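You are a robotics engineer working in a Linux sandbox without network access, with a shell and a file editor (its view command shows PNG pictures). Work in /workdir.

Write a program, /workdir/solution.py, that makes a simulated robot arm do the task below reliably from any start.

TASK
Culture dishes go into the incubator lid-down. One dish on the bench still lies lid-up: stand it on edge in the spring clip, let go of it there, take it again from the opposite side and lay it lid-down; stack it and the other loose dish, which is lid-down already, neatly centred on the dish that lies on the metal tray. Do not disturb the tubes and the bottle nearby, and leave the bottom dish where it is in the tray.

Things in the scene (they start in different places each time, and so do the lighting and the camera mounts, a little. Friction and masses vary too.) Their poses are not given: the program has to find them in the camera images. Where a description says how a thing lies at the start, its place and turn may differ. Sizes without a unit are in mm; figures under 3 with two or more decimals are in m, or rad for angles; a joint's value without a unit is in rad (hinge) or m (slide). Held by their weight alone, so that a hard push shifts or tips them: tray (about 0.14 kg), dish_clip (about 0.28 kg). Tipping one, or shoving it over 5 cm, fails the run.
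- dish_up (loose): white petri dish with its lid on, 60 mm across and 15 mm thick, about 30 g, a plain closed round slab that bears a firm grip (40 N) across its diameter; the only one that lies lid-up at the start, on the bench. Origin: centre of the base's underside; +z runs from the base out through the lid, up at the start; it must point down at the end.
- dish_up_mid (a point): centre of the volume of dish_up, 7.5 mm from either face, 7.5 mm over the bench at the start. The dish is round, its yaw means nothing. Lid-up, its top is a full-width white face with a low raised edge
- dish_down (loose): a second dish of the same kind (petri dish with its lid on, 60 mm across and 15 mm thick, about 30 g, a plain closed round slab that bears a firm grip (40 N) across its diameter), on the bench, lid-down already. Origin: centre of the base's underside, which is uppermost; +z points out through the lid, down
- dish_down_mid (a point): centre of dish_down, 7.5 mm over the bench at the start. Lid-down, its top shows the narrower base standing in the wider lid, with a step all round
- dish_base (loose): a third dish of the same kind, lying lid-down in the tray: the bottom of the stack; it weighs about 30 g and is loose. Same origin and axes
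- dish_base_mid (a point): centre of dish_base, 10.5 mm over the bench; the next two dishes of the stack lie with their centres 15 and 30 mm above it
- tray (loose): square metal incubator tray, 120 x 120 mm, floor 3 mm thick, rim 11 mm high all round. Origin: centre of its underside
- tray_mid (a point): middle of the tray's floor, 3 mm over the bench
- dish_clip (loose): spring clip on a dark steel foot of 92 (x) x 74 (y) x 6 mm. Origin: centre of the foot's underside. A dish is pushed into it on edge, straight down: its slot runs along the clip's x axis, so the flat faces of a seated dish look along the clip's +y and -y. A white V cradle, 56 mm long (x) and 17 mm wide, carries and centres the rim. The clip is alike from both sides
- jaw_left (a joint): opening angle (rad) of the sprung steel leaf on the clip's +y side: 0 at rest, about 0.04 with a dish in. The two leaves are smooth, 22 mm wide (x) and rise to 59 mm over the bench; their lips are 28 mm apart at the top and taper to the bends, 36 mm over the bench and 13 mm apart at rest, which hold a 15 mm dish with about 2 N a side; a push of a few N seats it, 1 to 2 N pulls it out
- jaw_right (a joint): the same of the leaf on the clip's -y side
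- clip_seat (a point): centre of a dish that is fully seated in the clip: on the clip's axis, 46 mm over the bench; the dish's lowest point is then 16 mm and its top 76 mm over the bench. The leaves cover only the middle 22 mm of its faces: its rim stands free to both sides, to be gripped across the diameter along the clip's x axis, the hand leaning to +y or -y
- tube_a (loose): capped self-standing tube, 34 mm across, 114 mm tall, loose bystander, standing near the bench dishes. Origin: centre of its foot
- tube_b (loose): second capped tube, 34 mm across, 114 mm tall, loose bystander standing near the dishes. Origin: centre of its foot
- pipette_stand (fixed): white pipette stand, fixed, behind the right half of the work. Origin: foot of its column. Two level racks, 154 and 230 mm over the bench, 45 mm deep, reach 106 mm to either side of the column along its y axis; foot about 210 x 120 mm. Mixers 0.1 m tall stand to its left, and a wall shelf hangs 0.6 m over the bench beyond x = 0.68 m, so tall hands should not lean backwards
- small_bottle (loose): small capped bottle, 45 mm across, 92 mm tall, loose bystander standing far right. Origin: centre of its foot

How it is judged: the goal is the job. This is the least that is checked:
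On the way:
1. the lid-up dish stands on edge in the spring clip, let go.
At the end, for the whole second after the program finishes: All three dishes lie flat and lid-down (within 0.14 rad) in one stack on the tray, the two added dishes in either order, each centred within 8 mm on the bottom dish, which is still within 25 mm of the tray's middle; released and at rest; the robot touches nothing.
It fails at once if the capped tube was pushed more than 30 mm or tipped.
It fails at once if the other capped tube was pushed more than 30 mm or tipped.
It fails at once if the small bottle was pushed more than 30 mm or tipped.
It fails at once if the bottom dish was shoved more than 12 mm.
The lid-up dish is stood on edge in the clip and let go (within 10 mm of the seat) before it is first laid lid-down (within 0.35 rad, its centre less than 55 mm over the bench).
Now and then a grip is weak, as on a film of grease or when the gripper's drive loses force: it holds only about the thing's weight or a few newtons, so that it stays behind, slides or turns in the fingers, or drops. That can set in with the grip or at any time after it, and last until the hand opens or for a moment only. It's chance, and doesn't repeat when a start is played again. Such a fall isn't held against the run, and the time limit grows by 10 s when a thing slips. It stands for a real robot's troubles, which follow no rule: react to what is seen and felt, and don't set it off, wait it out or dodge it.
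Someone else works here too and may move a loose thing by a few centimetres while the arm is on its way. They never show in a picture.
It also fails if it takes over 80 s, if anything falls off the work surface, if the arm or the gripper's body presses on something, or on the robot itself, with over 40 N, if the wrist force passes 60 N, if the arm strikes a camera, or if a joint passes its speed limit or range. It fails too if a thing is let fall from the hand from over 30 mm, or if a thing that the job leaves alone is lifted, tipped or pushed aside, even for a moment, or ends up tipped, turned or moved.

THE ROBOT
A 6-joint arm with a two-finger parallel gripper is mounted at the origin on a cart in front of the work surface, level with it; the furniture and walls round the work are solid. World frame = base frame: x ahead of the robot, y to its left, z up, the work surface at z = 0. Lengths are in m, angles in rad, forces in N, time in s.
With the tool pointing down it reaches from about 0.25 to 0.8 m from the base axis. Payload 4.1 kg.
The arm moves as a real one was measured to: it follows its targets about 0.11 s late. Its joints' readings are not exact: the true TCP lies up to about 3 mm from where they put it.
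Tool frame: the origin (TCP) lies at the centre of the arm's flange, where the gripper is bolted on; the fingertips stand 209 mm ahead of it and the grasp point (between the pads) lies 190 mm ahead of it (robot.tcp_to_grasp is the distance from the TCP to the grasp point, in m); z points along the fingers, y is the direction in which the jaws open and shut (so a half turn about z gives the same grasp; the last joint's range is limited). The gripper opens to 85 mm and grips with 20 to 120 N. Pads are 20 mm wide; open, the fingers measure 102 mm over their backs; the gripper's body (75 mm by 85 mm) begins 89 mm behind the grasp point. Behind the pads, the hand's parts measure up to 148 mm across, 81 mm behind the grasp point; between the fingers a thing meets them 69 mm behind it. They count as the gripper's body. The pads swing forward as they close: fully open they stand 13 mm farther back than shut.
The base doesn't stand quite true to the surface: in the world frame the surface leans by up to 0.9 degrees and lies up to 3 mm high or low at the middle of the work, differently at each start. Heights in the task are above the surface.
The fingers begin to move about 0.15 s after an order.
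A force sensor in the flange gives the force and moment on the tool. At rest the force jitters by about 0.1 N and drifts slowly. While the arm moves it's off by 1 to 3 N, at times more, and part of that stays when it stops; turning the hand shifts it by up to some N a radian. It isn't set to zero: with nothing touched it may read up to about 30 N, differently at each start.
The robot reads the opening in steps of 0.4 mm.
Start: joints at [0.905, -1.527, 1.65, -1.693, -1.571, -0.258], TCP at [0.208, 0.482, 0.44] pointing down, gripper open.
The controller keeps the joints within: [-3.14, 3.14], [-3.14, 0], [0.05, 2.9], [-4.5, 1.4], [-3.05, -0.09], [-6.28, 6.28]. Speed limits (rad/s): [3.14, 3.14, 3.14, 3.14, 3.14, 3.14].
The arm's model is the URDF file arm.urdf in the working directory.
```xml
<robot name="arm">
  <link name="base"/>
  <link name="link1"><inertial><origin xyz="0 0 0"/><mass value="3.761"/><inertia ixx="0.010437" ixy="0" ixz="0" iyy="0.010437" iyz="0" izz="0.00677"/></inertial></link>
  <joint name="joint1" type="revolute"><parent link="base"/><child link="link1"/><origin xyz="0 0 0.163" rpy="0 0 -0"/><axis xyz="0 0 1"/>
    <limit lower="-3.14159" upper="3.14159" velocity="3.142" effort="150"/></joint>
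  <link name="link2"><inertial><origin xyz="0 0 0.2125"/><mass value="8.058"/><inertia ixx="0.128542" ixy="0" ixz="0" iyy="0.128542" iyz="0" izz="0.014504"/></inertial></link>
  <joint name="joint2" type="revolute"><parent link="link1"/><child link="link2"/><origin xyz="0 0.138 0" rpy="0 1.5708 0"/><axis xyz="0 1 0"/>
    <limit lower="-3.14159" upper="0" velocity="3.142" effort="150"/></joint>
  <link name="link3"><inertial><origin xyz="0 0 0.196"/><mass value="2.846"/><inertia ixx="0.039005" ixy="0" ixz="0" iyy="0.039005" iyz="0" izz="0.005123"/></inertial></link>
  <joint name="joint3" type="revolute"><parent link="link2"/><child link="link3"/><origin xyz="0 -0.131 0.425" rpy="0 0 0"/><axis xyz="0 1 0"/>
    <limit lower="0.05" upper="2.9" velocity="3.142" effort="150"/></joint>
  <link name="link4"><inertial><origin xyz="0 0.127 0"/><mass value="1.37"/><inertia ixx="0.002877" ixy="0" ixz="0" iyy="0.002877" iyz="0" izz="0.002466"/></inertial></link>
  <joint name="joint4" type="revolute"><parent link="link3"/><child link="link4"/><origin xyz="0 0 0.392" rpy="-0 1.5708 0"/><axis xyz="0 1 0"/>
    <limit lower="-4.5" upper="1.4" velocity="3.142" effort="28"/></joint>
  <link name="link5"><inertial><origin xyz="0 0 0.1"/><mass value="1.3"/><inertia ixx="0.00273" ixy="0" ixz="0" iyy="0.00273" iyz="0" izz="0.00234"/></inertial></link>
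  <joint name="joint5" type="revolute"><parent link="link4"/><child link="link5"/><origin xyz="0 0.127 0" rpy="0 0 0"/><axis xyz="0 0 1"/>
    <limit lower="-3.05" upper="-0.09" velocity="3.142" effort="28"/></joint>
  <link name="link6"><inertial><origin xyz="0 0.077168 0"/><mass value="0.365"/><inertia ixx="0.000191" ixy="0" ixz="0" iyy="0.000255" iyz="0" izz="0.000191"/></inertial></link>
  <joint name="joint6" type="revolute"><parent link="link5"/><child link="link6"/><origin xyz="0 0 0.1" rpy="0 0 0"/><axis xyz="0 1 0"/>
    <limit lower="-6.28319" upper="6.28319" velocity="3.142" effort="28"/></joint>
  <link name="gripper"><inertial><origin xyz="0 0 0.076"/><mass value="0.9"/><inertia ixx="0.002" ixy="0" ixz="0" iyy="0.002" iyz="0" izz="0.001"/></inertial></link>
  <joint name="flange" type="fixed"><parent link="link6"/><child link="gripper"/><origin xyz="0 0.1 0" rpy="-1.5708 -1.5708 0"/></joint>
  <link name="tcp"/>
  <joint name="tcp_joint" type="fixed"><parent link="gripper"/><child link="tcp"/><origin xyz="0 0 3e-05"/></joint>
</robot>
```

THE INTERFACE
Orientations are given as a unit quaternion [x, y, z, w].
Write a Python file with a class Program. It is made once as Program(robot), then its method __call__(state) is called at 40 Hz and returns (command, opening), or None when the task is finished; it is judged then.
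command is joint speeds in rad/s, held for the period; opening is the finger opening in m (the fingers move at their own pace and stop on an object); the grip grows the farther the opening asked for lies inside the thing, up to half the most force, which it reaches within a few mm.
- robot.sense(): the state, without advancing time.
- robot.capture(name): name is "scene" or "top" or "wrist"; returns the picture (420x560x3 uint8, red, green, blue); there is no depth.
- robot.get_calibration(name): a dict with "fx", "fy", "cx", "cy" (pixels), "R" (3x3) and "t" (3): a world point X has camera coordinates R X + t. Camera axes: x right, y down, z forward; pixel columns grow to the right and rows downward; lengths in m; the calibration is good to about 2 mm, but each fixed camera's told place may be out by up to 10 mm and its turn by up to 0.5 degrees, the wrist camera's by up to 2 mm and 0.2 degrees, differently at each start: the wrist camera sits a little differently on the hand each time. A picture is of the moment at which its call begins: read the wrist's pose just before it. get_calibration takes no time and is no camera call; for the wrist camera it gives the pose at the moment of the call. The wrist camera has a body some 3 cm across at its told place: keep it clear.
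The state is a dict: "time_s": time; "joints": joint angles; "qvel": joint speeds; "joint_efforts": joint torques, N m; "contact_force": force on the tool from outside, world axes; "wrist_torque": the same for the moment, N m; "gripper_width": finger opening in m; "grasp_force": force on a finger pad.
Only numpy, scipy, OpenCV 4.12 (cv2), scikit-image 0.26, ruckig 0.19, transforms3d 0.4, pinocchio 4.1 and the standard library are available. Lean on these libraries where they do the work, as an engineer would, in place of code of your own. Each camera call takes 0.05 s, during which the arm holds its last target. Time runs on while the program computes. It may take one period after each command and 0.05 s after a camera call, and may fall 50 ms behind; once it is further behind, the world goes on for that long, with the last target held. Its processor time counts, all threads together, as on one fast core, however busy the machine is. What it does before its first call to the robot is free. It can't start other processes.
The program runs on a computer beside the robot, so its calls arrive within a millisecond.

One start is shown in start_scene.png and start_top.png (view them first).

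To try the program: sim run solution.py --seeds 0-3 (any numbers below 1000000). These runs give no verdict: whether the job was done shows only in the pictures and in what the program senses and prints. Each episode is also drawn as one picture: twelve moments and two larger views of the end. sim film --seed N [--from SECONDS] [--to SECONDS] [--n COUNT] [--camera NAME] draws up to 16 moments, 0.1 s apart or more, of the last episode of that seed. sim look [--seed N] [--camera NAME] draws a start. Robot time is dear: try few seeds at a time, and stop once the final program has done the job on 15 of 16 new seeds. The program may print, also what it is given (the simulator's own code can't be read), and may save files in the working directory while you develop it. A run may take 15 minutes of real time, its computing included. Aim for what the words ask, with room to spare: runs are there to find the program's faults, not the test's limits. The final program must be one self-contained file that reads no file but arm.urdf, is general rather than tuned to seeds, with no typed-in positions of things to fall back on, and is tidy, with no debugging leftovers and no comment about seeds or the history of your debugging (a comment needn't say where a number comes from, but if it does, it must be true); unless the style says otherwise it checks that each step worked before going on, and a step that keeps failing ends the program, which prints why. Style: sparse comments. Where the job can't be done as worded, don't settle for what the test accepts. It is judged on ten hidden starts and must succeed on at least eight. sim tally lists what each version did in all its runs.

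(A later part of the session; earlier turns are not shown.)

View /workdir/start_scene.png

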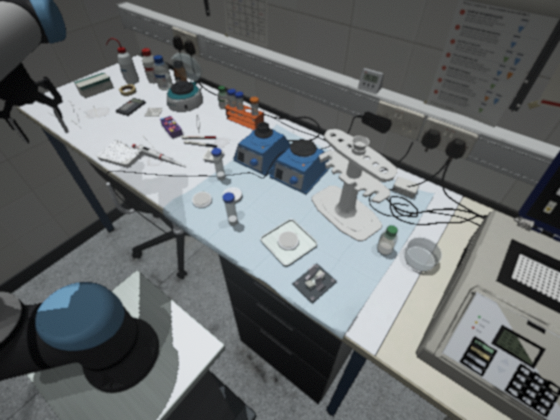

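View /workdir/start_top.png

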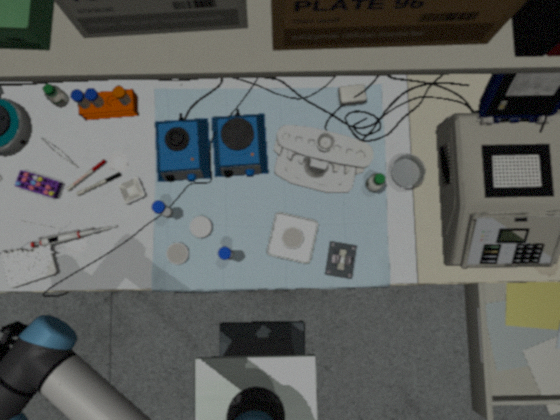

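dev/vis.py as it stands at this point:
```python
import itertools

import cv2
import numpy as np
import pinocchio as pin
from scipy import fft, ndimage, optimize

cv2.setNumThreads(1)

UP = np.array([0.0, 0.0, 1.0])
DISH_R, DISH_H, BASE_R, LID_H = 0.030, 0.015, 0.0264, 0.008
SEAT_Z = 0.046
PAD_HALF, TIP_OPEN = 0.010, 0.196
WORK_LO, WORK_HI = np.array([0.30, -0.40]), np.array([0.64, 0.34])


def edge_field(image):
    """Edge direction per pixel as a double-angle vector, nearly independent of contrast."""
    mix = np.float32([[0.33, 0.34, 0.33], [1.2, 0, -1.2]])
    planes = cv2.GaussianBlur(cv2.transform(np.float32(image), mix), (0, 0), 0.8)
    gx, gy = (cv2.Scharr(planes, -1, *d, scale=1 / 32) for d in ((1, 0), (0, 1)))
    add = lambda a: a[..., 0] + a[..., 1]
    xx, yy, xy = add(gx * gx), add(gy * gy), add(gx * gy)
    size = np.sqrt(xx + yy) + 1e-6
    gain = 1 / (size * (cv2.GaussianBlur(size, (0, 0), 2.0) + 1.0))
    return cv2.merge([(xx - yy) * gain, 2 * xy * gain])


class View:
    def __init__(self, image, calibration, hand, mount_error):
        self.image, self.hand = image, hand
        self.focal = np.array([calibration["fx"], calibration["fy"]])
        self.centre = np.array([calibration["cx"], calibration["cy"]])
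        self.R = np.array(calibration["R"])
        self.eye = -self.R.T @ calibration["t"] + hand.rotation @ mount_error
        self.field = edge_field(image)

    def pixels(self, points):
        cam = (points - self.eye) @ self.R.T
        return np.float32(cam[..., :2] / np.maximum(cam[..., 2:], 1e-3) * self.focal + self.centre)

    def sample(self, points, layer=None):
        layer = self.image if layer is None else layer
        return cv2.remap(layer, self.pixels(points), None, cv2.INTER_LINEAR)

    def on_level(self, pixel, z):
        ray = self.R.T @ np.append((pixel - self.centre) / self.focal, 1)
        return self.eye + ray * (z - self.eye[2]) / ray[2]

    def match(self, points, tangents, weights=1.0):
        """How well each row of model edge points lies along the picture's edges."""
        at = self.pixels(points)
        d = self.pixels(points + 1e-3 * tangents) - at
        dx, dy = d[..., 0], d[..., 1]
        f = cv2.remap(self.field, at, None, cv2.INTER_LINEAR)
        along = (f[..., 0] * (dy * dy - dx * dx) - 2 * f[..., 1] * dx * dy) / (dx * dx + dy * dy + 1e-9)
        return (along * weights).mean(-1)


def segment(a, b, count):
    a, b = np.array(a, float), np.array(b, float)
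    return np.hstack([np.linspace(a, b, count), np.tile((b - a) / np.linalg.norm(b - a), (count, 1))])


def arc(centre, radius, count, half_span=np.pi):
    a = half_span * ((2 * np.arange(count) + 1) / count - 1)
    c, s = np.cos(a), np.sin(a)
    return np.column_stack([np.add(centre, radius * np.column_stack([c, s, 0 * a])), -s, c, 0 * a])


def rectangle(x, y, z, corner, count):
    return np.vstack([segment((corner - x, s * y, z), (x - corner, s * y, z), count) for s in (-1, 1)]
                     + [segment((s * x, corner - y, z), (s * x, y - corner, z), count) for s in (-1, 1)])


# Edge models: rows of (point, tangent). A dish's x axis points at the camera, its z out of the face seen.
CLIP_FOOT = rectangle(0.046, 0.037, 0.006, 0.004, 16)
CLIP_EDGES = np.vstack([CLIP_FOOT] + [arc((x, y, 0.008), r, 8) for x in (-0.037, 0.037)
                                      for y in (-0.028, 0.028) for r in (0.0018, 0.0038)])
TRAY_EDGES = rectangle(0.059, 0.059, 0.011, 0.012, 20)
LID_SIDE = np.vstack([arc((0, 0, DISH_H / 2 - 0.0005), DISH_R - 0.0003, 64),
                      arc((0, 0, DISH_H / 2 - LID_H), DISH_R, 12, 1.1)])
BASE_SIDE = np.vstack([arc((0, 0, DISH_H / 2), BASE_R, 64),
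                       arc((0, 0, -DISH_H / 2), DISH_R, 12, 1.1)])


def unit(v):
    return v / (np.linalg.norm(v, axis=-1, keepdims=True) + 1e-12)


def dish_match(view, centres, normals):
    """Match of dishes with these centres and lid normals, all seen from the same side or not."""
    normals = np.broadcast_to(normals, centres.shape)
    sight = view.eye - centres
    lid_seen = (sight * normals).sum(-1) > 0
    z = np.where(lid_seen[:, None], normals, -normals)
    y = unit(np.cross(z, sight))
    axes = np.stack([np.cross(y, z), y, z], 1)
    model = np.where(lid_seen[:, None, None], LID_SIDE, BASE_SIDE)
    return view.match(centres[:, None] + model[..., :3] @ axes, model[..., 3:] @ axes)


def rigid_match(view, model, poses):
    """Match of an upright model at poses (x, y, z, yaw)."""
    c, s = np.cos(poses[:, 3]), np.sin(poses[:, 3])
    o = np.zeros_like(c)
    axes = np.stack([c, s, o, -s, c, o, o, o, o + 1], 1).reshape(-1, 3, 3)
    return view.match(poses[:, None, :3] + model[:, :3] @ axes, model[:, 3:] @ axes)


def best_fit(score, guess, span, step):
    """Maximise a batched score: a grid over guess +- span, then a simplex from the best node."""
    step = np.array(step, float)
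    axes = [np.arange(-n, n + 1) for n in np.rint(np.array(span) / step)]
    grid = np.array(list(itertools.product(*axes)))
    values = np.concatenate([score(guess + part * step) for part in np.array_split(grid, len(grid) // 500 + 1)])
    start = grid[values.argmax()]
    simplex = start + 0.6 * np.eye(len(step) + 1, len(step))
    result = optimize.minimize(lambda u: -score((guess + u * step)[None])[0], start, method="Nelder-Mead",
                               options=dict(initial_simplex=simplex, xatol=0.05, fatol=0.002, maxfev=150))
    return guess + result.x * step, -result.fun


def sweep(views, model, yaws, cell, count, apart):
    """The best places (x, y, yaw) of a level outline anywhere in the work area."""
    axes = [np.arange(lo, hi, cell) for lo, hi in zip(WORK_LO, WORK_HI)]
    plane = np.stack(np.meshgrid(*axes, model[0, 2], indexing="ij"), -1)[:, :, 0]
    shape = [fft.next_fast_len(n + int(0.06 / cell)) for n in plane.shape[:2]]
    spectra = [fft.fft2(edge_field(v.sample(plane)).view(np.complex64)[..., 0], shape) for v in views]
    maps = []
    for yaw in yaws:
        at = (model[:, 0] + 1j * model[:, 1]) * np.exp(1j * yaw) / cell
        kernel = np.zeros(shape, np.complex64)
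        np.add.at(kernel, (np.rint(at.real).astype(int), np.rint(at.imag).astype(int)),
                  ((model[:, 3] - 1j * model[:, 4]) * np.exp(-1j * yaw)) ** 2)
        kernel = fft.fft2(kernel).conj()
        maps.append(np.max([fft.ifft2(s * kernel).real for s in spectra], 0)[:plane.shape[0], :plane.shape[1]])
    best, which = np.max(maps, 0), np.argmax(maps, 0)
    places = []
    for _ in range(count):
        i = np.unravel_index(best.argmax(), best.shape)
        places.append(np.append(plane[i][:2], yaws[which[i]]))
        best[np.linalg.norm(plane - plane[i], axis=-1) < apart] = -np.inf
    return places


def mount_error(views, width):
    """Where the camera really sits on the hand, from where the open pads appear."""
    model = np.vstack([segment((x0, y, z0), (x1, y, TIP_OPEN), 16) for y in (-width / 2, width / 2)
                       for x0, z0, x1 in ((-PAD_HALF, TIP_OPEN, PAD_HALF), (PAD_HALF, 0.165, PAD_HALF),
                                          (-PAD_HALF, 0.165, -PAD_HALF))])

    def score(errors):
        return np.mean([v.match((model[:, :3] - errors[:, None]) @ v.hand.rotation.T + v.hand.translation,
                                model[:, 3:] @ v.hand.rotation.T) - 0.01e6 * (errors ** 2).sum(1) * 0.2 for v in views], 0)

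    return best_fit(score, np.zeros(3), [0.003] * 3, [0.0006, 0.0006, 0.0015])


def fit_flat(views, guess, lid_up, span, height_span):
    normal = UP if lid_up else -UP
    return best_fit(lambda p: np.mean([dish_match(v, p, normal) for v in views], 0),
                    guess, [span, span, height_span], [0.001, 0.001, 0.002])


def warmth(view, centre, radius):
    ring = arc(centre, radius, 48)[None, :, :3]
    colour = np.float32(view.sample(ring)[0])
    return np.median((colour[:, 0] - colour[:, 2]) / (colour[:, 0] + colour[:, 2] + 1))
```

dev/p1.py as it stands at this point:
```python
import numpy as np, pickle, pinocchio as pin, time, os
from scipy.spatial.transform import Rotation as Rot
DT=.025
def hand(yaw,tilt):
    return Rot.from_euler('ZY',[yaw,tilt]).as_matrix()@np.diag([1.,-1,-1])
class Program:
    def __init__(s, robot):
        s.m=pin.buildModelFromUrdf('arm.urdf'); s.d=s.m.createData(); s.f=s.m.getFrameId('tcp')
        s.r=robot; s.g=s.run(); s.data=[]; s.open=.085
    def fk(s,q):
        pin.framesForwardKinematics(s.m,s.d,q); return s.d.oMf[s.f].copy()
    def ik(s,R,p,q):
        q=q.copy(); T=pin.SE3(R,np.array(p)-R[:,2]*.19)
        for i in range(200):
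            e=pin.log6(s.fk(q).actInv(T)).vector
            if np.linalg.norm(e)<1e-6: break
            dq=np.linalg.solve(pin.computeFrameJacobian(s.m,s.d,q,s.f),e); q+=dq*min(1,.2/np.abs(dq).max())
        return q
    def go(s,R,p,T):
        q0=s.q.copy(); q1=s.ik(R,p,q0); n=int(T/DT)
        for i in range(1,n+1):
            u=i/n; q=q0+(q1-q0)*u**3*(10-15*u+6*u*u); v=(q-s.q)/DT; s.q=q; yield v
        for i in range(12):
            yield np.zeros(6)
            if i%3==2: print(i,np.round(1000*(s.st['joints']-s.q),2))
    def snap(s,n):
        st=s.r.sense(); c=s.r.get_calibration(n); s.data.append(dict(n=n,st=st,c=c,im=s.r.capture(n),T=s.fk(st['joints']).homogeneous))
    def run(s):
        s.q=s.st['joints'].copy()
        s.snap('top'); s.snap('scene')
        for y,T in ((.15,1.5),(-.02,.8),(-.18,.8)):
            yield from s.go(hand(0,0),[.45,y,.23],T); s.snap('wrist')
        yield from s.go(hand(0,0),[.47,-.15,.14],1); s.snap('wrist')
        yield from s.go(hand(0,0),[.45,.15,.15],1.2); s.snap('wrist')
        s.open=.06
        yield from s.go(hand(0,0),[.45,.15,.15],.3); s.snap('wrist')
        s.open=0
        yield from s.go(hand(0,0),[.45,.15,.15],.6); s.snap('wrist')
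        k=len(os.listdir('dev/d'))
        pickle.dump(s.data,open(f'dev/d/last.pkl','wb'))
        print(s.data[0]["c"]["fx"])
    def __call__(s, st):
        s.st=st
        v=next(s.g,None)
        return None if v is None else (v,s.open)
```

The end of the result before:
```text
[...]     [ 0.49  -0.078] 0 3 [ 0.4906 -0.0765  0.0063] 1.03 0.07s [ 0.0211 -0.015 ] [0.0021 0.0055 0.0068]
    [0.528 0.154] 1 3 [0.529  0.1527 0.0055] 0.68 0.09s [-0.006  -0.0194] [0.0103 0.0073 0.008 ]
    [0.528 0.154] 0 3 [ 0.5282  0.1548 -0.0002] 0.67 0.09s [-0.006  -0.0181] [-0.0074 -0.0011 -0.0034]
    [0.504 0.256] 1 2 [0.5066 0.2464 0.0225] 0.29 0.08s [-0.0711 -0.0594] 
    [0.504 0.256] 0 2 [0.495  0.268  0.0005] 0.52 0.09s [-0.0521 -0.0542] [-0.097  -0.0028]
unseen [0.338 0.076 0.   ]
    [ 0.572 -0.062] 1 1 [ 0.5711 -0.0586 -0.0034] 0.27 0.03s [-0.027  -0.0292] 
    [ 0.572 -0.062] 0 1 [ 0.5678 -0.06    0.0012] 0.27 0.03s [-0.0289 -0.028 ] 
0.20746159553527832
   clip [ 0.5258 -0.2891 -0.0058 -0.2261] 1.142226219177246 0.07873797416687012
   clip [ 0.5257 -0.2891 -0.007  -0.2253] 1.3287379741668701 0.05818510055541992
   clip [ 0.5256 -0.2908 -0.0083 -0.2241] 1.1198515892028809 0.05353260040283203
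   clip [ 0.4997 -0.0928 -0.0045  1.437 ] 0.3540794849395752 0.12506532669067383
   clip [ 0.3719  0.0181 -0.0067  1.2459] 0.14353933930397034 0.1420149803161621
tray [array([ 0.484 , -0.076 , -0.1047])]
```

```bash
cd /workdir; cat > dev/body.py <<'E'


def find_posts(view):
    """Tubes and bottle, by their coloured caps, as (x, y, radius, height)."""
    hsv = cv2.cvtColor(cv2.GaussianBlur(view.image, (0, 0), 1.0), cv2.COLOR_RGB2HSV)
    posts = []
    for hues, saturation, radius, height in (((107, 125), 130, 0.018, 0.114), ((50, 85), 80, 0.024, 0.092)):
        mask = cv2.inRange(hsv, (hues[0], saturation, 22), (hues[1], 255, 255))
        mask = cv2.morphologyEx(mask, cv2.MORPH_OPEN, np.ones((5, 5), np.uint8))
        for outline in cv2.findContours(mask, cv2.RETR_EXTERNAL, cv2.CHAIN_APPROX_NONE)[0]:
            level = np.float32([view.on_level(p, height - 0.005)[:2] for p in cv2.convexHull(outline)[:, 0]])
            centre, size = cv2.minEnclosingCircle(level)
            if 0.011 < size < 0.026:
                fullness = cv2.contourArea(level) / (np.pi * size ** 2)
                if fullness > 0.4:
                    posts.append((np.array([*centre, radius, height]), fullness * size))
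    return posts


# A hand pose is (x, y, z, yaw, tilt) of the grasp point. The jaws stay level; positive tilt lowers the camera.
def rotation(yaw, tilt):
    c, s, ct, st = np.cos(yaw), np.sin(yaw), np.cos(tilt), np.sin(tilt)
    return np.array([[c * ct, s, -c * st], [s * ct, -c, -s * st], [-st, 0 * s, -ct]])


def pose_at(point, offset, yaw, tilt):
    """The hand pose that puts a hand-fixed offset from the grasp point at a world point."""
    return np.array([*(point - rotation(yaw, tilt) @ offset), yaw, tilt])


def raised(pose, dz):
    return pose + [0, 0, dz, 0, 0]


def lid_normal(yaw, angle):
    """Lid direction of a dish turned from lid-up by angle about the jaws' axis."""
    return np.stack([np.cos(yaw) * np.sin(angle), np.sin(yaw) * np.sin(angle), np.cos(angle)], -1)


def grip_offset(tilt):
    """Dish centre from the grasp point, for a grip whose pads just clear the underside at this tilt."""
    tip = np.array([0.8 * PAD_HALF * np.sin(2 * tilt), 0, TIP_HOLDING - GRASP])
    rise = DISH_H / 2 - PAD_CLEARANCE - abs((PAD_HALF - abs(tip[0])) * np.sin(tilt))
    return tip + rise * rotation(0, tilt)[2]


def near_angle(angle, reference, period=2 * np.pi):
    return angle + period * np.round((reference - angle) / period)


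# Spheres (x, y, z, radius) in the tool frame that enclose fingers, body, wrist and camera.
HAND = np.array([(x, s * 0.043, z, 0.008) for x in (-0.005, 0.005) for s in (-1, 1) for z in (0.194, 0.18, 0.166)]
                + [(0, s * y, z, r) for s in (-1, 1) for y, z, r in
                   ((0.048, 0.15, 0.017), (0.055, 0.13, 0.02), (0.055, 0.109, 0.022), (0.028, 0.125, 0.024))]
                + [(0, 0, z, 0.047) for z in (0.085, 0.06, 0.03, 0, -0.035)]
                + [(0, 0, -0.07, 0.055), (0, 0, -0.11, 0.06), (0.072, 0.015, 0.02, 0.022)])
CARRIED = np.array([(0, y, 0.195, r) for y, r in ((-0.012, 0.028), (0.012, 0.028))])


def gap(centres, radii, cylinders):
    """Least distance between spheres and upright cylinders (x, y, radius, height)."""
    if not len(cylinders):
        return np.inf
    c = np.array(cylinders)
    aside = np.linalg.norm(centres[..., None, :2] - c[:, :2], axis=-1) - c[:, 2]
    above = centres[..., None, 2] - c[:, 3]
    return (np.hypot(aside.clip(0), above.clip(0)) - radii[:, None]).min()


class Arm:
    def __init__(self):
        self.model = pin.buildModelFromUrdf("arm.urdf")
        self.data = self.model.createData()
        self.tcp = self.model.getFrameId("tcp")

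    def flange(self, q):
        pin.framesForwardKinematics(self.model, self.data, q)
        return self.data.oMf[self.tcp].copy()

    def pose(self, q, near_yaw):
        hand = self.flange(q)
        R = hand.rotation
        return np.array([*hand.act(GRASP * UP), near_angle(np.arctan2(R[0, 1], -R[1, 1]), near_yaw),
                         np.arctan2(-R[2, 0], -R[2, 2])])

    def solve(self, pose, q):
        R = rotation(*pose[3:])
        goal = pin.SE3(R, pose[:3] - GRASP * R[:, 2])
        for _ in range(40):
            error = pin.log6(self.flange(q).actInv(goal)).vector
            if np.abs(error).max() < 1e-5:
                return q
            dq = np.linalg.solve(pin.computeFrameJacobian(self.model, self.data, q, self.tcp), error)
            q = q + dq * min(1, 0.3 / np.abs(dq).max())
        return None

    def wrist(self, q):
        self.flange(q)
        return np.array([self.data.oMi[j].translation for j in (4, 5)])


def timed_line(delta, speed):
    """Offsets along a straight move, one per period."""
    length = max(np.linalg.norm(delta[:3]), 1e-6)
    turn = max(np.linalg.norm(delta[3:]), 1e-6)
    limits = ruckig.InputParameter(1)
    limits.current_position, limits.target_position = [0.0], [1.0]
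    limits.max_velocity = [min(speed / length, 2.0 / turn)]
    limits.max_acceleration = [min(1.2 / length, 5.0 / turn)]
    limits.max_jerk = [min(10.0 / length, 40.0 / turn)]
    profile = ruckig.Trajectory(1)
    ruckig.Ruckig(1).calculate(limits, profile)
    times = np.arange(1, np.ceil(profile.duration / DT) + 1) * DT
    return np.outer([profile.at_time(min(t, profile.duration))[0][0] for t in times], delta)


def timed_path(start, waypoints, speed):
    """Poses through the waypoints, each leg starting shortly before the last has ended."""
    path = start[None].copy()
    for goal in waypoints:
        if np.abs(goal - path[-1]).max() > 1e-5:
            leg = timed_line(goal - path[-1], speed)
            overlap = min(6, len(path) // 3, len(leg) // 3)
            path = np.vstack([path, np.tile(path[-1], (len(leg) - overlap, 1))])
            path[-len(leg):] += leg
    return path


class Setback(Exception):
    """A step did not work; the program takes stock and tries again."""


@dataclass
class Dish:
    centre: np.ndarray
    lid_up: bool


@dataclass
class Grip:
    offset: np.ndarray  # dish centre from the grasp point, tool axes
    lid_up_tilt: float  # hand tilt at which the lid faces up


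class Program:
    def __init__(self, robot):
        self.robot, self.arm = robot, Arm()
        self.steps = self.run()
        self.state = self.q = self.pose = None
        self.forces = deque(maxlen=4)
        self.opening = WIDE
        self.mount_error = None
        self.grip = None
        self.posts, self.loose = [], []
        self.clip = self.top = None
        self.stacked = 0
        self.clip_lid = None
        self.was_in_clip = False

    def __call__(self, state):
        self.state = state
        self.forces.append(np.array(state["contact_force"]))
        q = next(self.steps, None)
        if q is None:
            return None
        speeds, self.q = (q - self.q) / DT, q
        return speeds, self.opening

    def log(self, *a):
        pass

    # Motion

    def wait(self, seconds):
        for _ in range(round(seconds / DT)):
            yield self.q

    def settle(self):
        for _ in range(20):
            if np.abs(self.state["joints"] - self.q).max() < 0.001:
                break
            yield self.q

    def force(self):
        return np.mean(self.forces, 0)

    def move(self, *waypoints, speed=0.45, touch=None):
        """Follow the waypoints. With touch, stop at that upward force and return whether it came."""
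        poses = timed_path(self.pose, waypoints, speed)
        joints = [self.q]
        for pose in poses[1:]:
            q = self.arm.solve(pose, joints[-1])
            if q is None or (q < JOINT_LO).any() or (q > JOINT_HI).any():
                raise Setback("a pose is out of reach")
            joints.append(q)
        if len(joints) == 1:
            return False
        rate = min(1, MAX_JOINT_SPEED * DT / np.abs(np.diff(joints, axis=0)).max())
        nodes = np.arange(len(joints))
        track = interpolate.interp1d(nodes, np.hstack([joints, poses]), axis=0)
        rows = list(track(np.linspace(0, nodes[-1], int(np.ceil(nodes[-1] / rate)) + 1)[1:]))
        unloaded = self.force()
        for row in rows + rows[-1:] * (5 if touch else 0):
            self.pose = row[6:]
            yield row[:6]
            load = self.forces[-1] - unloaded
            touched = touch is not None and load[2] > touch
            if touched or np.linalg.norm(load) > BUMP_FORCE:
                yield from self.stop()
                if touched:
                    return True
                raise Setback("the hand bumped into something")
            if self.grip and self.state["gripper_width"] < LOST_WIDTH and self.state["grasp_force"] < 2:
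                self.grip = None
                yield from self.brake(row[:6])
                raise Setback("the dish slipped out of the hand")
        return False

    def stop(self):
        """Pull the target back to where the lagging arm is."""
        here = np.array(self.state["joints"])
        while np.abs(here - self.q).max() > 1e-9:
            yield self.q + (here - self.q).clip(-MAX_JOINT_SPEED * DT, MAX_JOINT_SPEED * DT)
        self.pose = self.arm.pose(here, self.pose[3])

    def brake(self, q):
        yield from self.settle()

    def obstacles(self, target=None):
        """Upright cylinders to keep clear of, but for the low thing that is being worked on."""
        low = [(*d.centre[:2], DISH_R, d.centre[2] + DISH_H / 2) for d in self.loose]
        if self.clip is not None:
            low.append((*self.clip[:2], 0.032, self.clip[2] + (0.06 if self.clip_lid is None else 0.078)))
        if self.top is not None:
            low.append((*self.top[:2], DISH_R, self.top[2] + DISH_H / 2))
        return [p for p, _ in self.posts] + [c for c in low if target is None or np.hypot(*(c[:2] - target[:2])) > 0.02]

    def clearance(self, poses, target=None):
        """Room to the loose things, and to the back of the work area, over these poses."""
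        poses = np.atleast_2d(poses)
        spheres = np.vstack([HAND, CARRIED]) if self.grip else HAND
        R = rotation(poses[:, 3], poses[:, 4]).T
        centres = poses[:, None, :3] + (spheres[:, :3] - GRASP * UP) @ R
        return gap(centres, spheres[:, 3], self.obstacles(target)), (WORK_HI[0] - centres[..., 0] - spheres[:, 3]).min()

    def comfort(self, pose, target):
        """Room round a working pose, capped where more is of no use; negative if it cannot be taken."""
        things, back = self.clearance(pose, target)
        if things < 0:
            return things
        q = self.arm.solve(pose, np.array([np.arctan2(pose[1], pose[0]) - 0.3, -1.4, 2.0, -2.1, -1.57, -0.3 - pose[3]]))
        if q is None or (q < JOINT_LO + 0.1).any() or (q > JOINT_HI - 0.1).any():
            return -1
        wrist = self.arm.wrist(q)
        from_base = np.hypot(wrist[0, 0], wrist[0, 1]) - 0.22
        things = min(things, gap(wrist, np.full(2, 0.065), self.obstacles()), from_base)
        return min(things, ROOM, ROOM + 0.5 * (back - 0.03))

    def choose_yaw(self, point, offset, tilt, next_yaw=None, yaws=None):
        """The roomiest hand pose at a point, with little turning on the way there and onward."""
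        if yaws is None:
            yaws = np.radians(np.arange(-270, 271, 10))
        poses = [pose_at(point, offset, yaw, tilt) for yaw in yaws]
        merits = [self.comfort(p, point) - 0.002 * abs(p[3] - self.pose[3])
                  - (0 if next_yaw is None else 0.003 * min(abs(p[3] - y) for y in next_yaw)) for p in poses]
        best = poses[int(np.argmax(merits))]
        self.log("yaw", np.degrees(best[3:]), "comfort", self.comfort(best, point), self.clearance(best, point))
        if self.comfort(best, point) < 0.002:
            raise Setback("there is no room for the hand")
        return best

    def travel(self, goal):
        """Go up, across and down, no higher than the things on the way ask for."""
        options = []
        for z in np.arange(min(self.pose[2], goal[2]), 0.26, 0.015):
            start, end = (raised(p, max(0, z - p[2])) for p in (self.pose, goal))
            for pull in (0, 0.06):
                way = [start, (start + end) / 2 - [pull, 0, 0, 0, 0], end] if pull else [start, end]
                line = np.vstack([np.linspace(a, b, 25) for a, b in zip(way, way[1:])])
                things, back = self.clearance(line)
                ends = min(self.clearance([start, end])[1], 0.02)
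                options.append((min(things, ROOM) + min(back - ends, 0) - 0.03 * z - 0.02 * pull, way))
        yield from self.move(*max(options, key=lambda o: o[0])[1], goal)

    def grasp(self, grip):
        self.opening = SQUEEZE
        yield from self.wait(0.2)
        for _ in range(40):
            yield self.q
            if self.state["grasp_force"] > FIRM:
                break
        yield from self.wait(0.15)
        self.log("grasp", self.state["gripper_width"], self.state["grasp_force"])
        if abs(self.state["gripper_width"] - 2 * DISH_R) > 0.003 or self.state["grasp_force"] < FIRM:
            raise Setback("the grip did not hold the dish")
        self.grip = grip

    def release(self):
        self.grip, self.opening = None, AJAR
        for _ in range(40):
            if self.state["gripper_width"] > AJAR - 0.003:
                break
            yield self.q

    # Seeing

    def capture(self):
        yield from self.settle()
        hand = self.arm.flange(np.array(self.robot.sense()["joints"]))
        calibration = self.robot.get_calibration("wrist")
        view = View(self.robot.capture("wrist"), calibration, hand)
        if self.mount_error is None:
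            self.mount_error = mount_error(view, self.state["gripper_width"])
        view.eye += hand.rotation @ self.mount_error
        return view

    def note_posts(self, view):
        for post, quality in find_posts(view):
            same = [i for i, (p, _) in enumerate(self.posts) if p[3] == post[3] and np.hypot(*(p - post)[:2]) < 0.05]
            if not same:
                self.posts.append((post, quality))
            elif quality > min(0.9 * self.posts[same[0]][1], 0.016):
                self.posts[same[0]] = (post, quality)

    def look_at(self, point, yaw, tilt=0.0):
        """A picture with the point above the fingers in it."""
        for distance in np.arange(0.26, 0.40, 0.02):
            pose = pose_at(point, CAMERA + distance * SIGHT, yaw, tilt)
            if self.clearance(pose)[0] > ROOM:
                break
        yield from self.travel(pose)
        view = yield from self.capture()
        self.note_posts(view)
        return view

    def survey(self):
        views = []
        yaw = np.pi / 2 * (1 if self.pose[3] > 0 else -1)
        stations = np.linspace(WORK_HI[1] - 0.13, WORK_LO[1] + 0.13, 4)
        for y in sorted(stations, reverse=self.pose[1] > stations.mean()):
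            spot = np.array([(WORK_LO[0] + WORK_HI[0]) / 2, y, 0])
            pose = pose_at(spot, CAMERA + 0.42 * SIGHT, yaw, 0.0)
            yield from self.move(raised(self.pose, max(0, 0.17 - self.pose[2])), pose)
            views.append((yield from self.capture()))
            self.note_posts(views[-1])
        self.clip = find_clip(views, 0.0)
        tray = sweep(views, TRAY_EDGES, np.radians(np.arange(-45, 45, 3)), 0.0, 1)[0]
        dishes = find_dishes(views, DISH_H / 2)
        self.log("survey", self.clip, tray, dishes, self.posts)
        if self.top is None:
            based = [d for d in dishes if np.hypot(*(d.centre - tray)[:2]) < 0.035]
            if not based:
                raise Setback("the dish in the tray was not found")
            self.top = based[0].centre
        self.loose = [d for d in dishes if np.hypot(*(d.centre - self.top)[:2]) > 0.045][:2 - self.stacked]
        if self.clip is None:
            raise Setback("the clip was not found")

    def measure_grip(self, view):
        """Refresh where the dish sits in the fingers."""
        R, origin = view.hand.rotation, view.hand.act(GRASP * UP)
        yaw, tilt = self.pose[3:]

        def score(p):
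            return dish_match(view, origin + p[:, :2] @ R.T[::2], lid_normal(yaw, tilt - p[:, 2]))

        known = np.array([*self.grip.offset[::2], self.grip.lid_up_tilt])
        fit, quality = best_fit(score, known, [0.002, 0.002, 0.04], [0.001, 0.001, 0.04])
        self.log("in hand", fit - known, quality)

    # Steps

    def pick(self, dish, tilt, next_yaw=None):
        self.opening = AJAR
        offset = grip_offset(tilt)
        for _ in range(3):
            pose = self.choose_yaw(dish.centre, offset, tilt, next_yaw)
            above = yield from self.look_at(dish.centre, pose[3])
            found = nearest(find_dishes([above], dish.centre[2], dish.centre), dish.centre)
            if found is None:
                raise Setback("the dish is no longer where it lay")
            self.log("look", dish, found)
            moved = np.hypot(*(found.centre - dish.centre)[:2]) > 0.008
            dish.centre = found.centre
            if moved:
                continue
            yield from self.travel(raised(pose_at(dish.centre, offset, *pose[3:]), 0.035))
            close = yield from self.capture()
            centre, quality = fit_flat([above, close], dish.centre, dish.lid_up, 0.003, 0.004)
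            self.log("hover", centre, quality, fit_flat([close], centre, dish.lid_up, 0.003, 0.004))
            if dish_match(close, centre[None], UP if dish.lid_up else -UP)[0] > SEEN:
                break
        else:
            raise Setback("the dish could not be located closely")
        pose = pose_at(centre, offset, *pose[3:])
        yield from self.move(raised(pose, -0.001), speed=0.08, touch=8)
        yield from self.settle()
        yield from self.move(raised(pose, -0.012), speed=0.012, touch=4)
        self.log("touch", self.pose[2] - pose[2] + PAD_CLEARANCE + (TIP_HOLDING - TIP_AJAR) * np.cos(tilt))
        yield from self.move(raised(self.pose, PAD_CLEARANCE + (TIP_HOLDING - TIP_AJAR) * np.cos(tilt)))
        yield from self.capture()
        yield from self.grasp(Grip(offset, tilt + (0 if dish.lid_up else np.pi)))
        self.loose.remove(dish) if False else None
        self.loose = [d for d in self.loose if d is not dish]
        self.measure_grip((yield from self.capture()))
        yield from self.move(raised(self.pose, 0.025))

    def clip_yaws(self):
        return [y for y in self.clip[3] + np.pi * np.arange(-2.5, 3) if abs(y) < 4.8]

    def locate_clip(self, yaw):
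        view = yield from self.look_at(self.clip[:3], yaw)
        clip = find_clip([view], self.clip[2], self.clip)
        if clip is None:
            raise Setback("the clip is no longer where it stood")
        self.log("clip", self.clip, clip)
        self.clip = clip
        return view

    def seat(self):
        return self.clip[:3] + SEAT_Z * UP

    def insert(self):
        tilt = self.grip.lid_up_tilt - np.pi / 2
        pose = self.choose_yaw(self.seat(), self.grip.offset, tilt, yaws=self.clip_yaws())
        above = yield from self.locate_clip(pose[3])
        self.measure_grip(above)
        yaw = near_angle(self.clip[3] + np.pi / 2, pose[3], np.pi)
        yield from self.move(raised(pose_at(self.seat(), self.grip.offset, yaw, tilt), 0.055))
        close = yield from self.capture()
        self.measure_grip(close)
        self.log("clip2", fit_clip([close], self.clip), fit_clip([above, close], self.clip))
        pose = pose_at(self.seat(), self.grip.offset, yaw, tilt)
        yield from self.move(raised(pose, 0.006), speed=0.05, touch=12)
        t = yield from self.move(raised(pose, -0.005), speed=0.012, touch=6)
        self.log("seated", t, self.pose[2] - pose[2])
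        self.measure_grip((yield from self.capture()))
        yield from self.release()
        self.clip_lid = lid_normal(yaw, -np.pi / 2)
        yield from self.move(raised(self.pose, 0.055))

    def retake(self):
        yaw, tilt = self.pose[3], LEAN
        above = yield from self.locate_clip(yaw)
        offset = grip_offset(tilt - np.pi / 2)
        pose = pose_at(self.seat(), offset, yaw, tilt)
        yield from self.travel(raised(pose, 0.04))
        close = yield from self.capture()
        centre, quality = best_fit(lambda p: np.mean([dish_match(v, p, self.clip_lid) for v in (above, close)], 0),
                                   self.seat(), [0.004] * 3, [0.001] * 3)
        self.log("in clip", centre - self.seat(), quality)
        pose = pose_at(self.seat(), offset, yaw, tilt)
        yield from self.move(pose, speed=0.08, touch=8)
        yield from self.capture()
        yield from self.grasp(Grip(offset, tilt + np.pi / 2))
        self.measure_grip((yield from self.capture()))
        self.clip_lid, self.was_in_clip = None, True
        yield from self.move(raised(self.pose, 0.055), speed=0.12)

    def stack(self):
        tilt = self.grip.lid_up_tilt - np.pi
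        pose = self.choose_yaw(self.top + DISH_H * UP, self.grip.offset, tilt)
        view = yield from self.look_at(self.top, pose[3], tilt)
        self.measure_grip(view)
        found = nearest(find_dishes([view], self.top[2], self.top), self.top)
        self.log("stack", self.top, found)
        self.top = found.centre
        pose = pose_at(self.top + DISH_H * UP, self.grip.offset, *pose[3:])
        yield from self.move(raised(pose, 0.025), raised(pose, 0.005), speed=0.25)
        yield from self.settle()
        t = yield from self.move(raised(pose, -0.008), speed=0.012, touch=4)
        self.log("placed", t, self.pose[2] - pose[2])
        self.top = self.top + (DISH_H + self.pose[2] - pose[2]) * UP
        self.measure_grip((yield from self.capture()))
        yield from self.release()
        self.stacked += 1
        yield from self.move(raised(self.pose, 0.04))
        view = yield from self.capture()
        self.log("after", fit_flat([view], self.top, False, 0.006, 0.002), self.top)

    def run(self):
        self.q = np.array(self.state["joints"])
        self.pose = self.arm.pose(self.q, 0.0)
        try:
            yield from self.survey()
            down, up = sorted(self.loose, key=lambda d: d.lid_up)
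            yield from self.pick(down, 0.0)
            yield from self.stack()
            yield from self.pick(up, LEAN, self.clip_yaws())
            yield from self.insert()
            yield from self.retake()
            yield from self.stack()
        except Setback as e:
            print(e)
E
python - <<'E'
s=open('dev/vis.py').read()
s=s.replace("import itertools\n","import itertools\nfrom collections import deque\nfrom dataclasses import dataclass\n").replace("from scipy import fft, ndimage, optimize","import ruckig\nfrom scipy import fft, interpolate, optimize")
s=s.replace("WORK_LO, WORK_HI","""DT = 0.025
GRASP, TIP_HOLDING, TIP_AJAR = 0.19, 0.204, 0.1994
PAD_CLEARANCE = 0.0025
WIDE, AJAR, SQUEEZE, LOST_WIDTH = 0.085, 0.076, 0.057, 0.058
FIRM, BUMP_FORCE = 15, 25
LEAN = np.pi / 4
ROOM = 0.025
SEEN = 0.45
MAX_JOINT_SPEED = 2.4
JOINT_LO = np.array([-3.1, -3.1, 0.1, -4.45, -3.0, -6.2])
JOINT_HI = np.array([3.1, -0.05, 2.8, 1.35, -0.14, 6.2])
CAMERA = np.array([0.072, 0.015, 0.02 - GRASP])
SIGHT = np.array([-0.06, 0, 0.998])
WORK_LO, WORK_HI""",1)
s=s.replace("hand, mount_error):","hand):").replace(" + hand.rotation @ mount_error","")
a=s.index("def sweep"); s=s[:a]+'''def sweep(views, model, yaws, z, count, around=None):
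    """The best places (x, y, yaw) of a level outline, in the work area or around a point."""
    cell = 0.002
    bounds = (WORK_LO, WORK_HI) if around is None else (around[:2] - 0.12, around[:2] + 0.12)
    axes = [np.arange(lo, hi, cell) for lo, hi in zip(*bounds)]
    plane = np.stack(np.meshgrid(*axes, z + model[0, 2], indexing="ij"), -1)[:, :, 0]
    shape = [fft.next_fast_len(n + int(0.06 / cell)) for n in plane.shape[:2]]
    spectra = [fft.fft2(edge_field(v.sample(plane)).view(np.complex64)[..., 0], shape) for v in views]
    maps = []
    for yaw in yaws:
        at = (model[:, 0] + 1j * model[:, 1]) * np.exp(1j * yaw) / cell
        kernel = np.zeros(shape, np.complex64)
        np.add.at(kernel, (np.rint(at.real).astype(int), np.rint(at.imag).astype(int)),
                  ((model[:, 3] - 1j * model[:, 4]) * np.exp(-1j * yaw)) ** 2)
        kernel = fft.fft2(kernel).conj()
        maps.append(np.max([fft.ifft2(s * kernel).real for s in spectra], 0)[:plane.shape[0], :plane.shape[1]])
    best, which = np.max(maps, 0), np.argmax(maps, 0)
    places = []
    for _ in range(count):
        i = np.unravel_index(best.argmax(), best.shape)
        places.append(np.append(plane[i][:2], yaws[which[i]]))
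        best[np.linalg.norm(plane - plane[i], axis=-1) < 0.03] = -np.inf
    return places


def mount_error(view, width):
    """How far the camera sits from its told place on the hand, from where the open pads appear."""
    model = np.vstack([segment((x0, y, z0), (x1, y, TIP_OPEN), 16) for y in (-width / 2, width / 2)
                       for x0, z0, x1 in ((-PAD_HALF, TIP_OPEN, PAD_HALF), (PAD_HALF, 0.165, PAD_HALF),
                                          (-PAD_HALF, 0.165, -PAD_HALF))])
    R, origin = view.hand.rotation, view.hand.translation
    return best_fit(lambda e: view.match((model[:, :3] - e[:, None]) @ R.T + origin, model[:, 3:] @ R.T),
                    np.zeros(3), [0.003] * 3, [0.0006, 0.0006, 0.0015])[0]


def showing(views, centre, radius):
    """The views that show most of a level circle, neither cut off nor behind the black gripper."""
    ring = arc(centre, radius, 24)[None, :, :3]
    shares = [(v.sample(ring).max(-1) > 22).mean() for v in views]
    return [v for v, share in zip(views, shares) if share >= max(shares) - 0.1]


def fit_flat(views, guess, lid_up, span, height_span):
    normal = UP if lid_up else -UP
    return best_fit(lambda p: np.mean([dish_match(v, p, normal) for v in views], 0),
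                    guess, [span, span, height_span], [0.001, 0.001, 0.002])


def warmth(view, centre, radius):
    colour = np.float32(view.sample(arc(centre, radius, 48)[None, :, :3])[0])
    return np.median((colour[:, 0] - colour[:, 2]) / (colour[:, 0] + colour[:, 2] + 1))


def find_dishes(views, z, around=None):
    """Flat dishes, the clearest first. A base is beige inside its white rim; a lid is white all over."""
    found = []
    for place in sweep(views, arc((0, 0, DISH_H / 2), 0.028, 120), [0], z, 5 if around is None else 2, around):
        guess = np.append(place[:2], z)
        seen = showing(views, guess, DISH_R)
        centre, quality = fit_flat(seen, guess, False, 0.003, 0.006)
        face = centre + DISH_H / 2 * UP
        lid_up = np.mean([warmth(v, face, 0.023) - warmth(v, face, 0.028) for v in seen]) < 0.021
        if lid_up:
            centre, quality = fit_flat(seen, guess, True, 0.003, 0.006)
        if quality > SEEN:
            found.append((quality, Dish(centre, lid_up)))
    return [dish for _, dish in sorted(found, key=lambda f: -f[0])]


def nearest(dishes, point):
    return min(dishes, key=lambda d: np.linalg.norm(d.centre - point), default=None)


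def fit_clip(views, guess):
    return best_fit(lambda p: np.mean([rigid_match(v, CLIP_EDGES, p) for v in views], 0),
                    guess, [0.003, 0.003, 0.006, 0.05], [0.001, 0.001, 0.003, 0.025])


def find_clip(views, z, around=None):
    x, y, yaw = sweep(views, CLIP_FOOT, np.radians(np.arange(-90, 90, 5)), z, 1, around)[0]
    clip, quality = fit_clip(showing(views, (x, y, z), 0.065), np.array([x, y, z, yaw]))
    return clip if quality > SEEN else None
'''
open('solution.py','w').write(s+open('dev/body.py').read())
E
cat > dev/wrap.py <<'E'

import pickle as _pk
np.set_printoptions(precision=4,suppress=True,linewidth=200)
_P=Program
class Program(_P):
    def __init__(s,r):
        super().__init__(r); s.views=[]; s.trace=[]; s.lines=[]
    def log(s,*a):
        t='%.1f [v%d] '%(s.state['time_s'],len(s.views)-1)+' '.join(('%.4f'%x if isinstance(x,(float,np.floating)) else str(x)) for x in a).replace('np.float64','').replace('array','').replace('np.float32','')
        s.lines.append(t)
    def capture(s):
        v=yield from super().capture()
        s.views.append(dict(image=v.image,R=v.R,eye=v.eye.copy(),focal=v.focal,centre=v.centre,T=v.hand.homogeneous,t=s.state['time_s'],pose=s.pose.copy(),grip=s.grip and (s.grip.offset.copy(),s.grip.lid_up_tilt),clip=s.clip,top=s.top))
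        return v
    def __call__(s,st):
        try: r=super().__call__(st)
        except Exception:
            import traceback; s.lines.append(traceback.format_exc()); r=None
        s.trace.append([st['time_s'],*st['contact_force'],st['gripper_width'],st['grasp_force'],*s.arm.pose(np.array(st['joints']),s.pose[3])])
        if r is None or (st['time_s']>78 and not hasattr(s,'dumped')):
            s.dumped=1
            _pk.dump(dict(views=s.views,trace=np.array(s.trace)),open('dev/d/last.pkl','wb'))
            open('dev/d/last.txt','w').write('\n'.join(s.lines)+'\n')
        return r
E
cat > dev/go.sh <<'E'
#!/bin/bash
cd /workdir; cat solution.py dev/wrap.py > dev/dev.py
for s in "$@"; do rm -f dev/d/last.*; sim run dev/dev.py --seeds $s | grep -v '^1 run'; mv dev/d/last.pkl dev/d/r$s.pkl; mv dev/d/last.txt dev/d/r$s.txt; [ -z "$Q" ] && cat dev/d/r$s.txt; done
E
chmod +x dev/go.sh; dev/go.sh 0
```

```text
seed 0: ran (39.88 s, 0.4 s of it while the program computed)
  peaks (forces smoothed over 0.04 s; joint_speed as a share of its limit): {'wrist_N': 21.42, 'joint_speed': 0.75}
seed 0 drawn, picture: /workdir/pics/film_12_0.png
4.7 [v3] survey [ 0.4446 -0.0798  0.0006  0.1953] [ 0.5    -0.232  -0.2618] [Dish(centre=([0.4829, 0.0917, 0.009 ]), lid_up=np.True_), Dish(centre=([0.404 , 0.2197, 0.0048]), lid_up=np.False_), Dish(centre=([ 0.5112, -0.224 ,  0.0069]), lid_up=np.False_), Dish(centre=([ 0.6041, -0.3241,  0.0138]), lid_up=np.True_)] [(([0.3852, 0.1398, 0.018 , 0.114 ]), 0.016027781076844393), (([0.5717, 0.1987, 0.018 , 0.114 ]), 0.01606773416351444), (([ 0.5995, -0.3185,  0.024 ,  0.092 ]), 0.013683144024463625)]
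4.7 [v3] yaw [90.  0.] comfort 0.0173 ((0.01733594435283624), (0.15898651710814146))
6.9 [v4] look Dish(centre=([0.404 , 0.2197, 0.0048]), lid_up=np.False_) Dish(centre=([0.4054, 0.2206, 0.0084]), lid_up=np.False_)
7.8 [v5] hover [0.4056 0.2205 0.0127] 0.9376 (([0.4072, 0.2206, 0.0143]), (1.01835036277771))
9.4 [v5] touch -0.0018
10.3 [v6] grasp 0.0575 25.8185
10.3 [v7] in hand [-0.001   0.0008 -0.1156] 1.1083
10.8 [v7] yaw [90.  0.] comfort 0.0250 ((0.0562724324316415), (0.051846248356791545))
13.8 [v8] in hand [-0.0009  0.0036 -0.051 ] 1.0185
13.8 [v8] stack [ 0.5112 -0.224   0.0069] Dish(centre=([ 0.5114, -0.2253,  0.0088]), lid_up=np.False_)
15.3 [v8] placed True 0.0015
15.3 [v9] in hand [ 0.0001  0.0018 -0.0032] 1.0735
16.3 [v10] after (([ 0.5112, -0.2251,  0.0235]), (1.1468358039855957)) [ 0.5114 -0.2253  0.0253]
16.3 [v10] yaw [-70.  45.] comfort 0.0215 ((0.038085655343887644), (0.02305729006691165))
18.9 [v11] look Dish(centre=([0.4829, 0.0917, 0.009 ]), lid_up=np.True_) Dish(centre=([0.4827, 0.0906, 0.0199]), lid_up=np.False_)
20.0 [v12] hover [0.4846 0.0929 0.0114] 1.2668 (([0.4849, 0.0929, 0.0115]), (1.111880898475647))
21.6 [v12] touch -0.0010
22.4 [v13] grasp 0.0575 24.5589
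22.4 [v14] in hand [-0.0014  0.0017 -0.0196] 1.1092
22.9 [v14] yaw [-78.8081 -45.    ] comfort 0.0250 ((0.05096878061504395), (0.13202332109740936))
24.1 [v15] clip [ 0.4446 -0.0798  0.0006  0.1953] [ 0.4466 -0.0782 -0.001   0.1945]
24.1 [v15] in hand [-0.0013  0.0016 -0.0193] 1.0100
25.2 [v16] in hand [-0.0007  0.0004 -0.015 ] 0.7783
25.2 [v16] clip2 (([ 0.4464, -0.0811, -0.0075,  0.1878]), (0.5138721466064453)) (([ 0.4465, -0.0782, -0.0008,  0.1934]), (0.7227638959884644))
27.1 [v16] seated True 0.0016
27.1 [v17] in hand [0.0009 0.0001 0.0428] 0.6920
29.6 [v18] clip [ 0.4466 -0.0782 -0.001   0.1945] [ 0.4463 -0.0756 -0.0014  0.2016]
31.3 [v19] in clip [ 0.0012 -0.0001  0.0042] 0.6656
32.7 [v20] grasp 0.0575 25.2424
32.7 [v21] in hand [-0.0012 -0.0014 -0.0719] 0.5067
33.4 [v21] yaw [-80. -45.] comfort 0.0250 ((0.0414794789768841), (0.06258562132045666))
35.2 [v22] in hand [-0.0027  0.0004 -0.0078] 0.6956
35.2 [v22] stack [ 0.5114 -0.2253  0.0253] Dish(centre=([ 0.5111, -0.2202,  0.026 ]), lid_up=np.False_)
37.5 [v22] placed True -0.0026
37.5 [v23] in hand [-0.0045 -0.001   0.0498] 1.1883
38.5 [v24] after (([ 0.5097, -0.2152,  0.0373]), (1.1932368278503418)) [ 0.5111 -0.2202  0.0384]
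```

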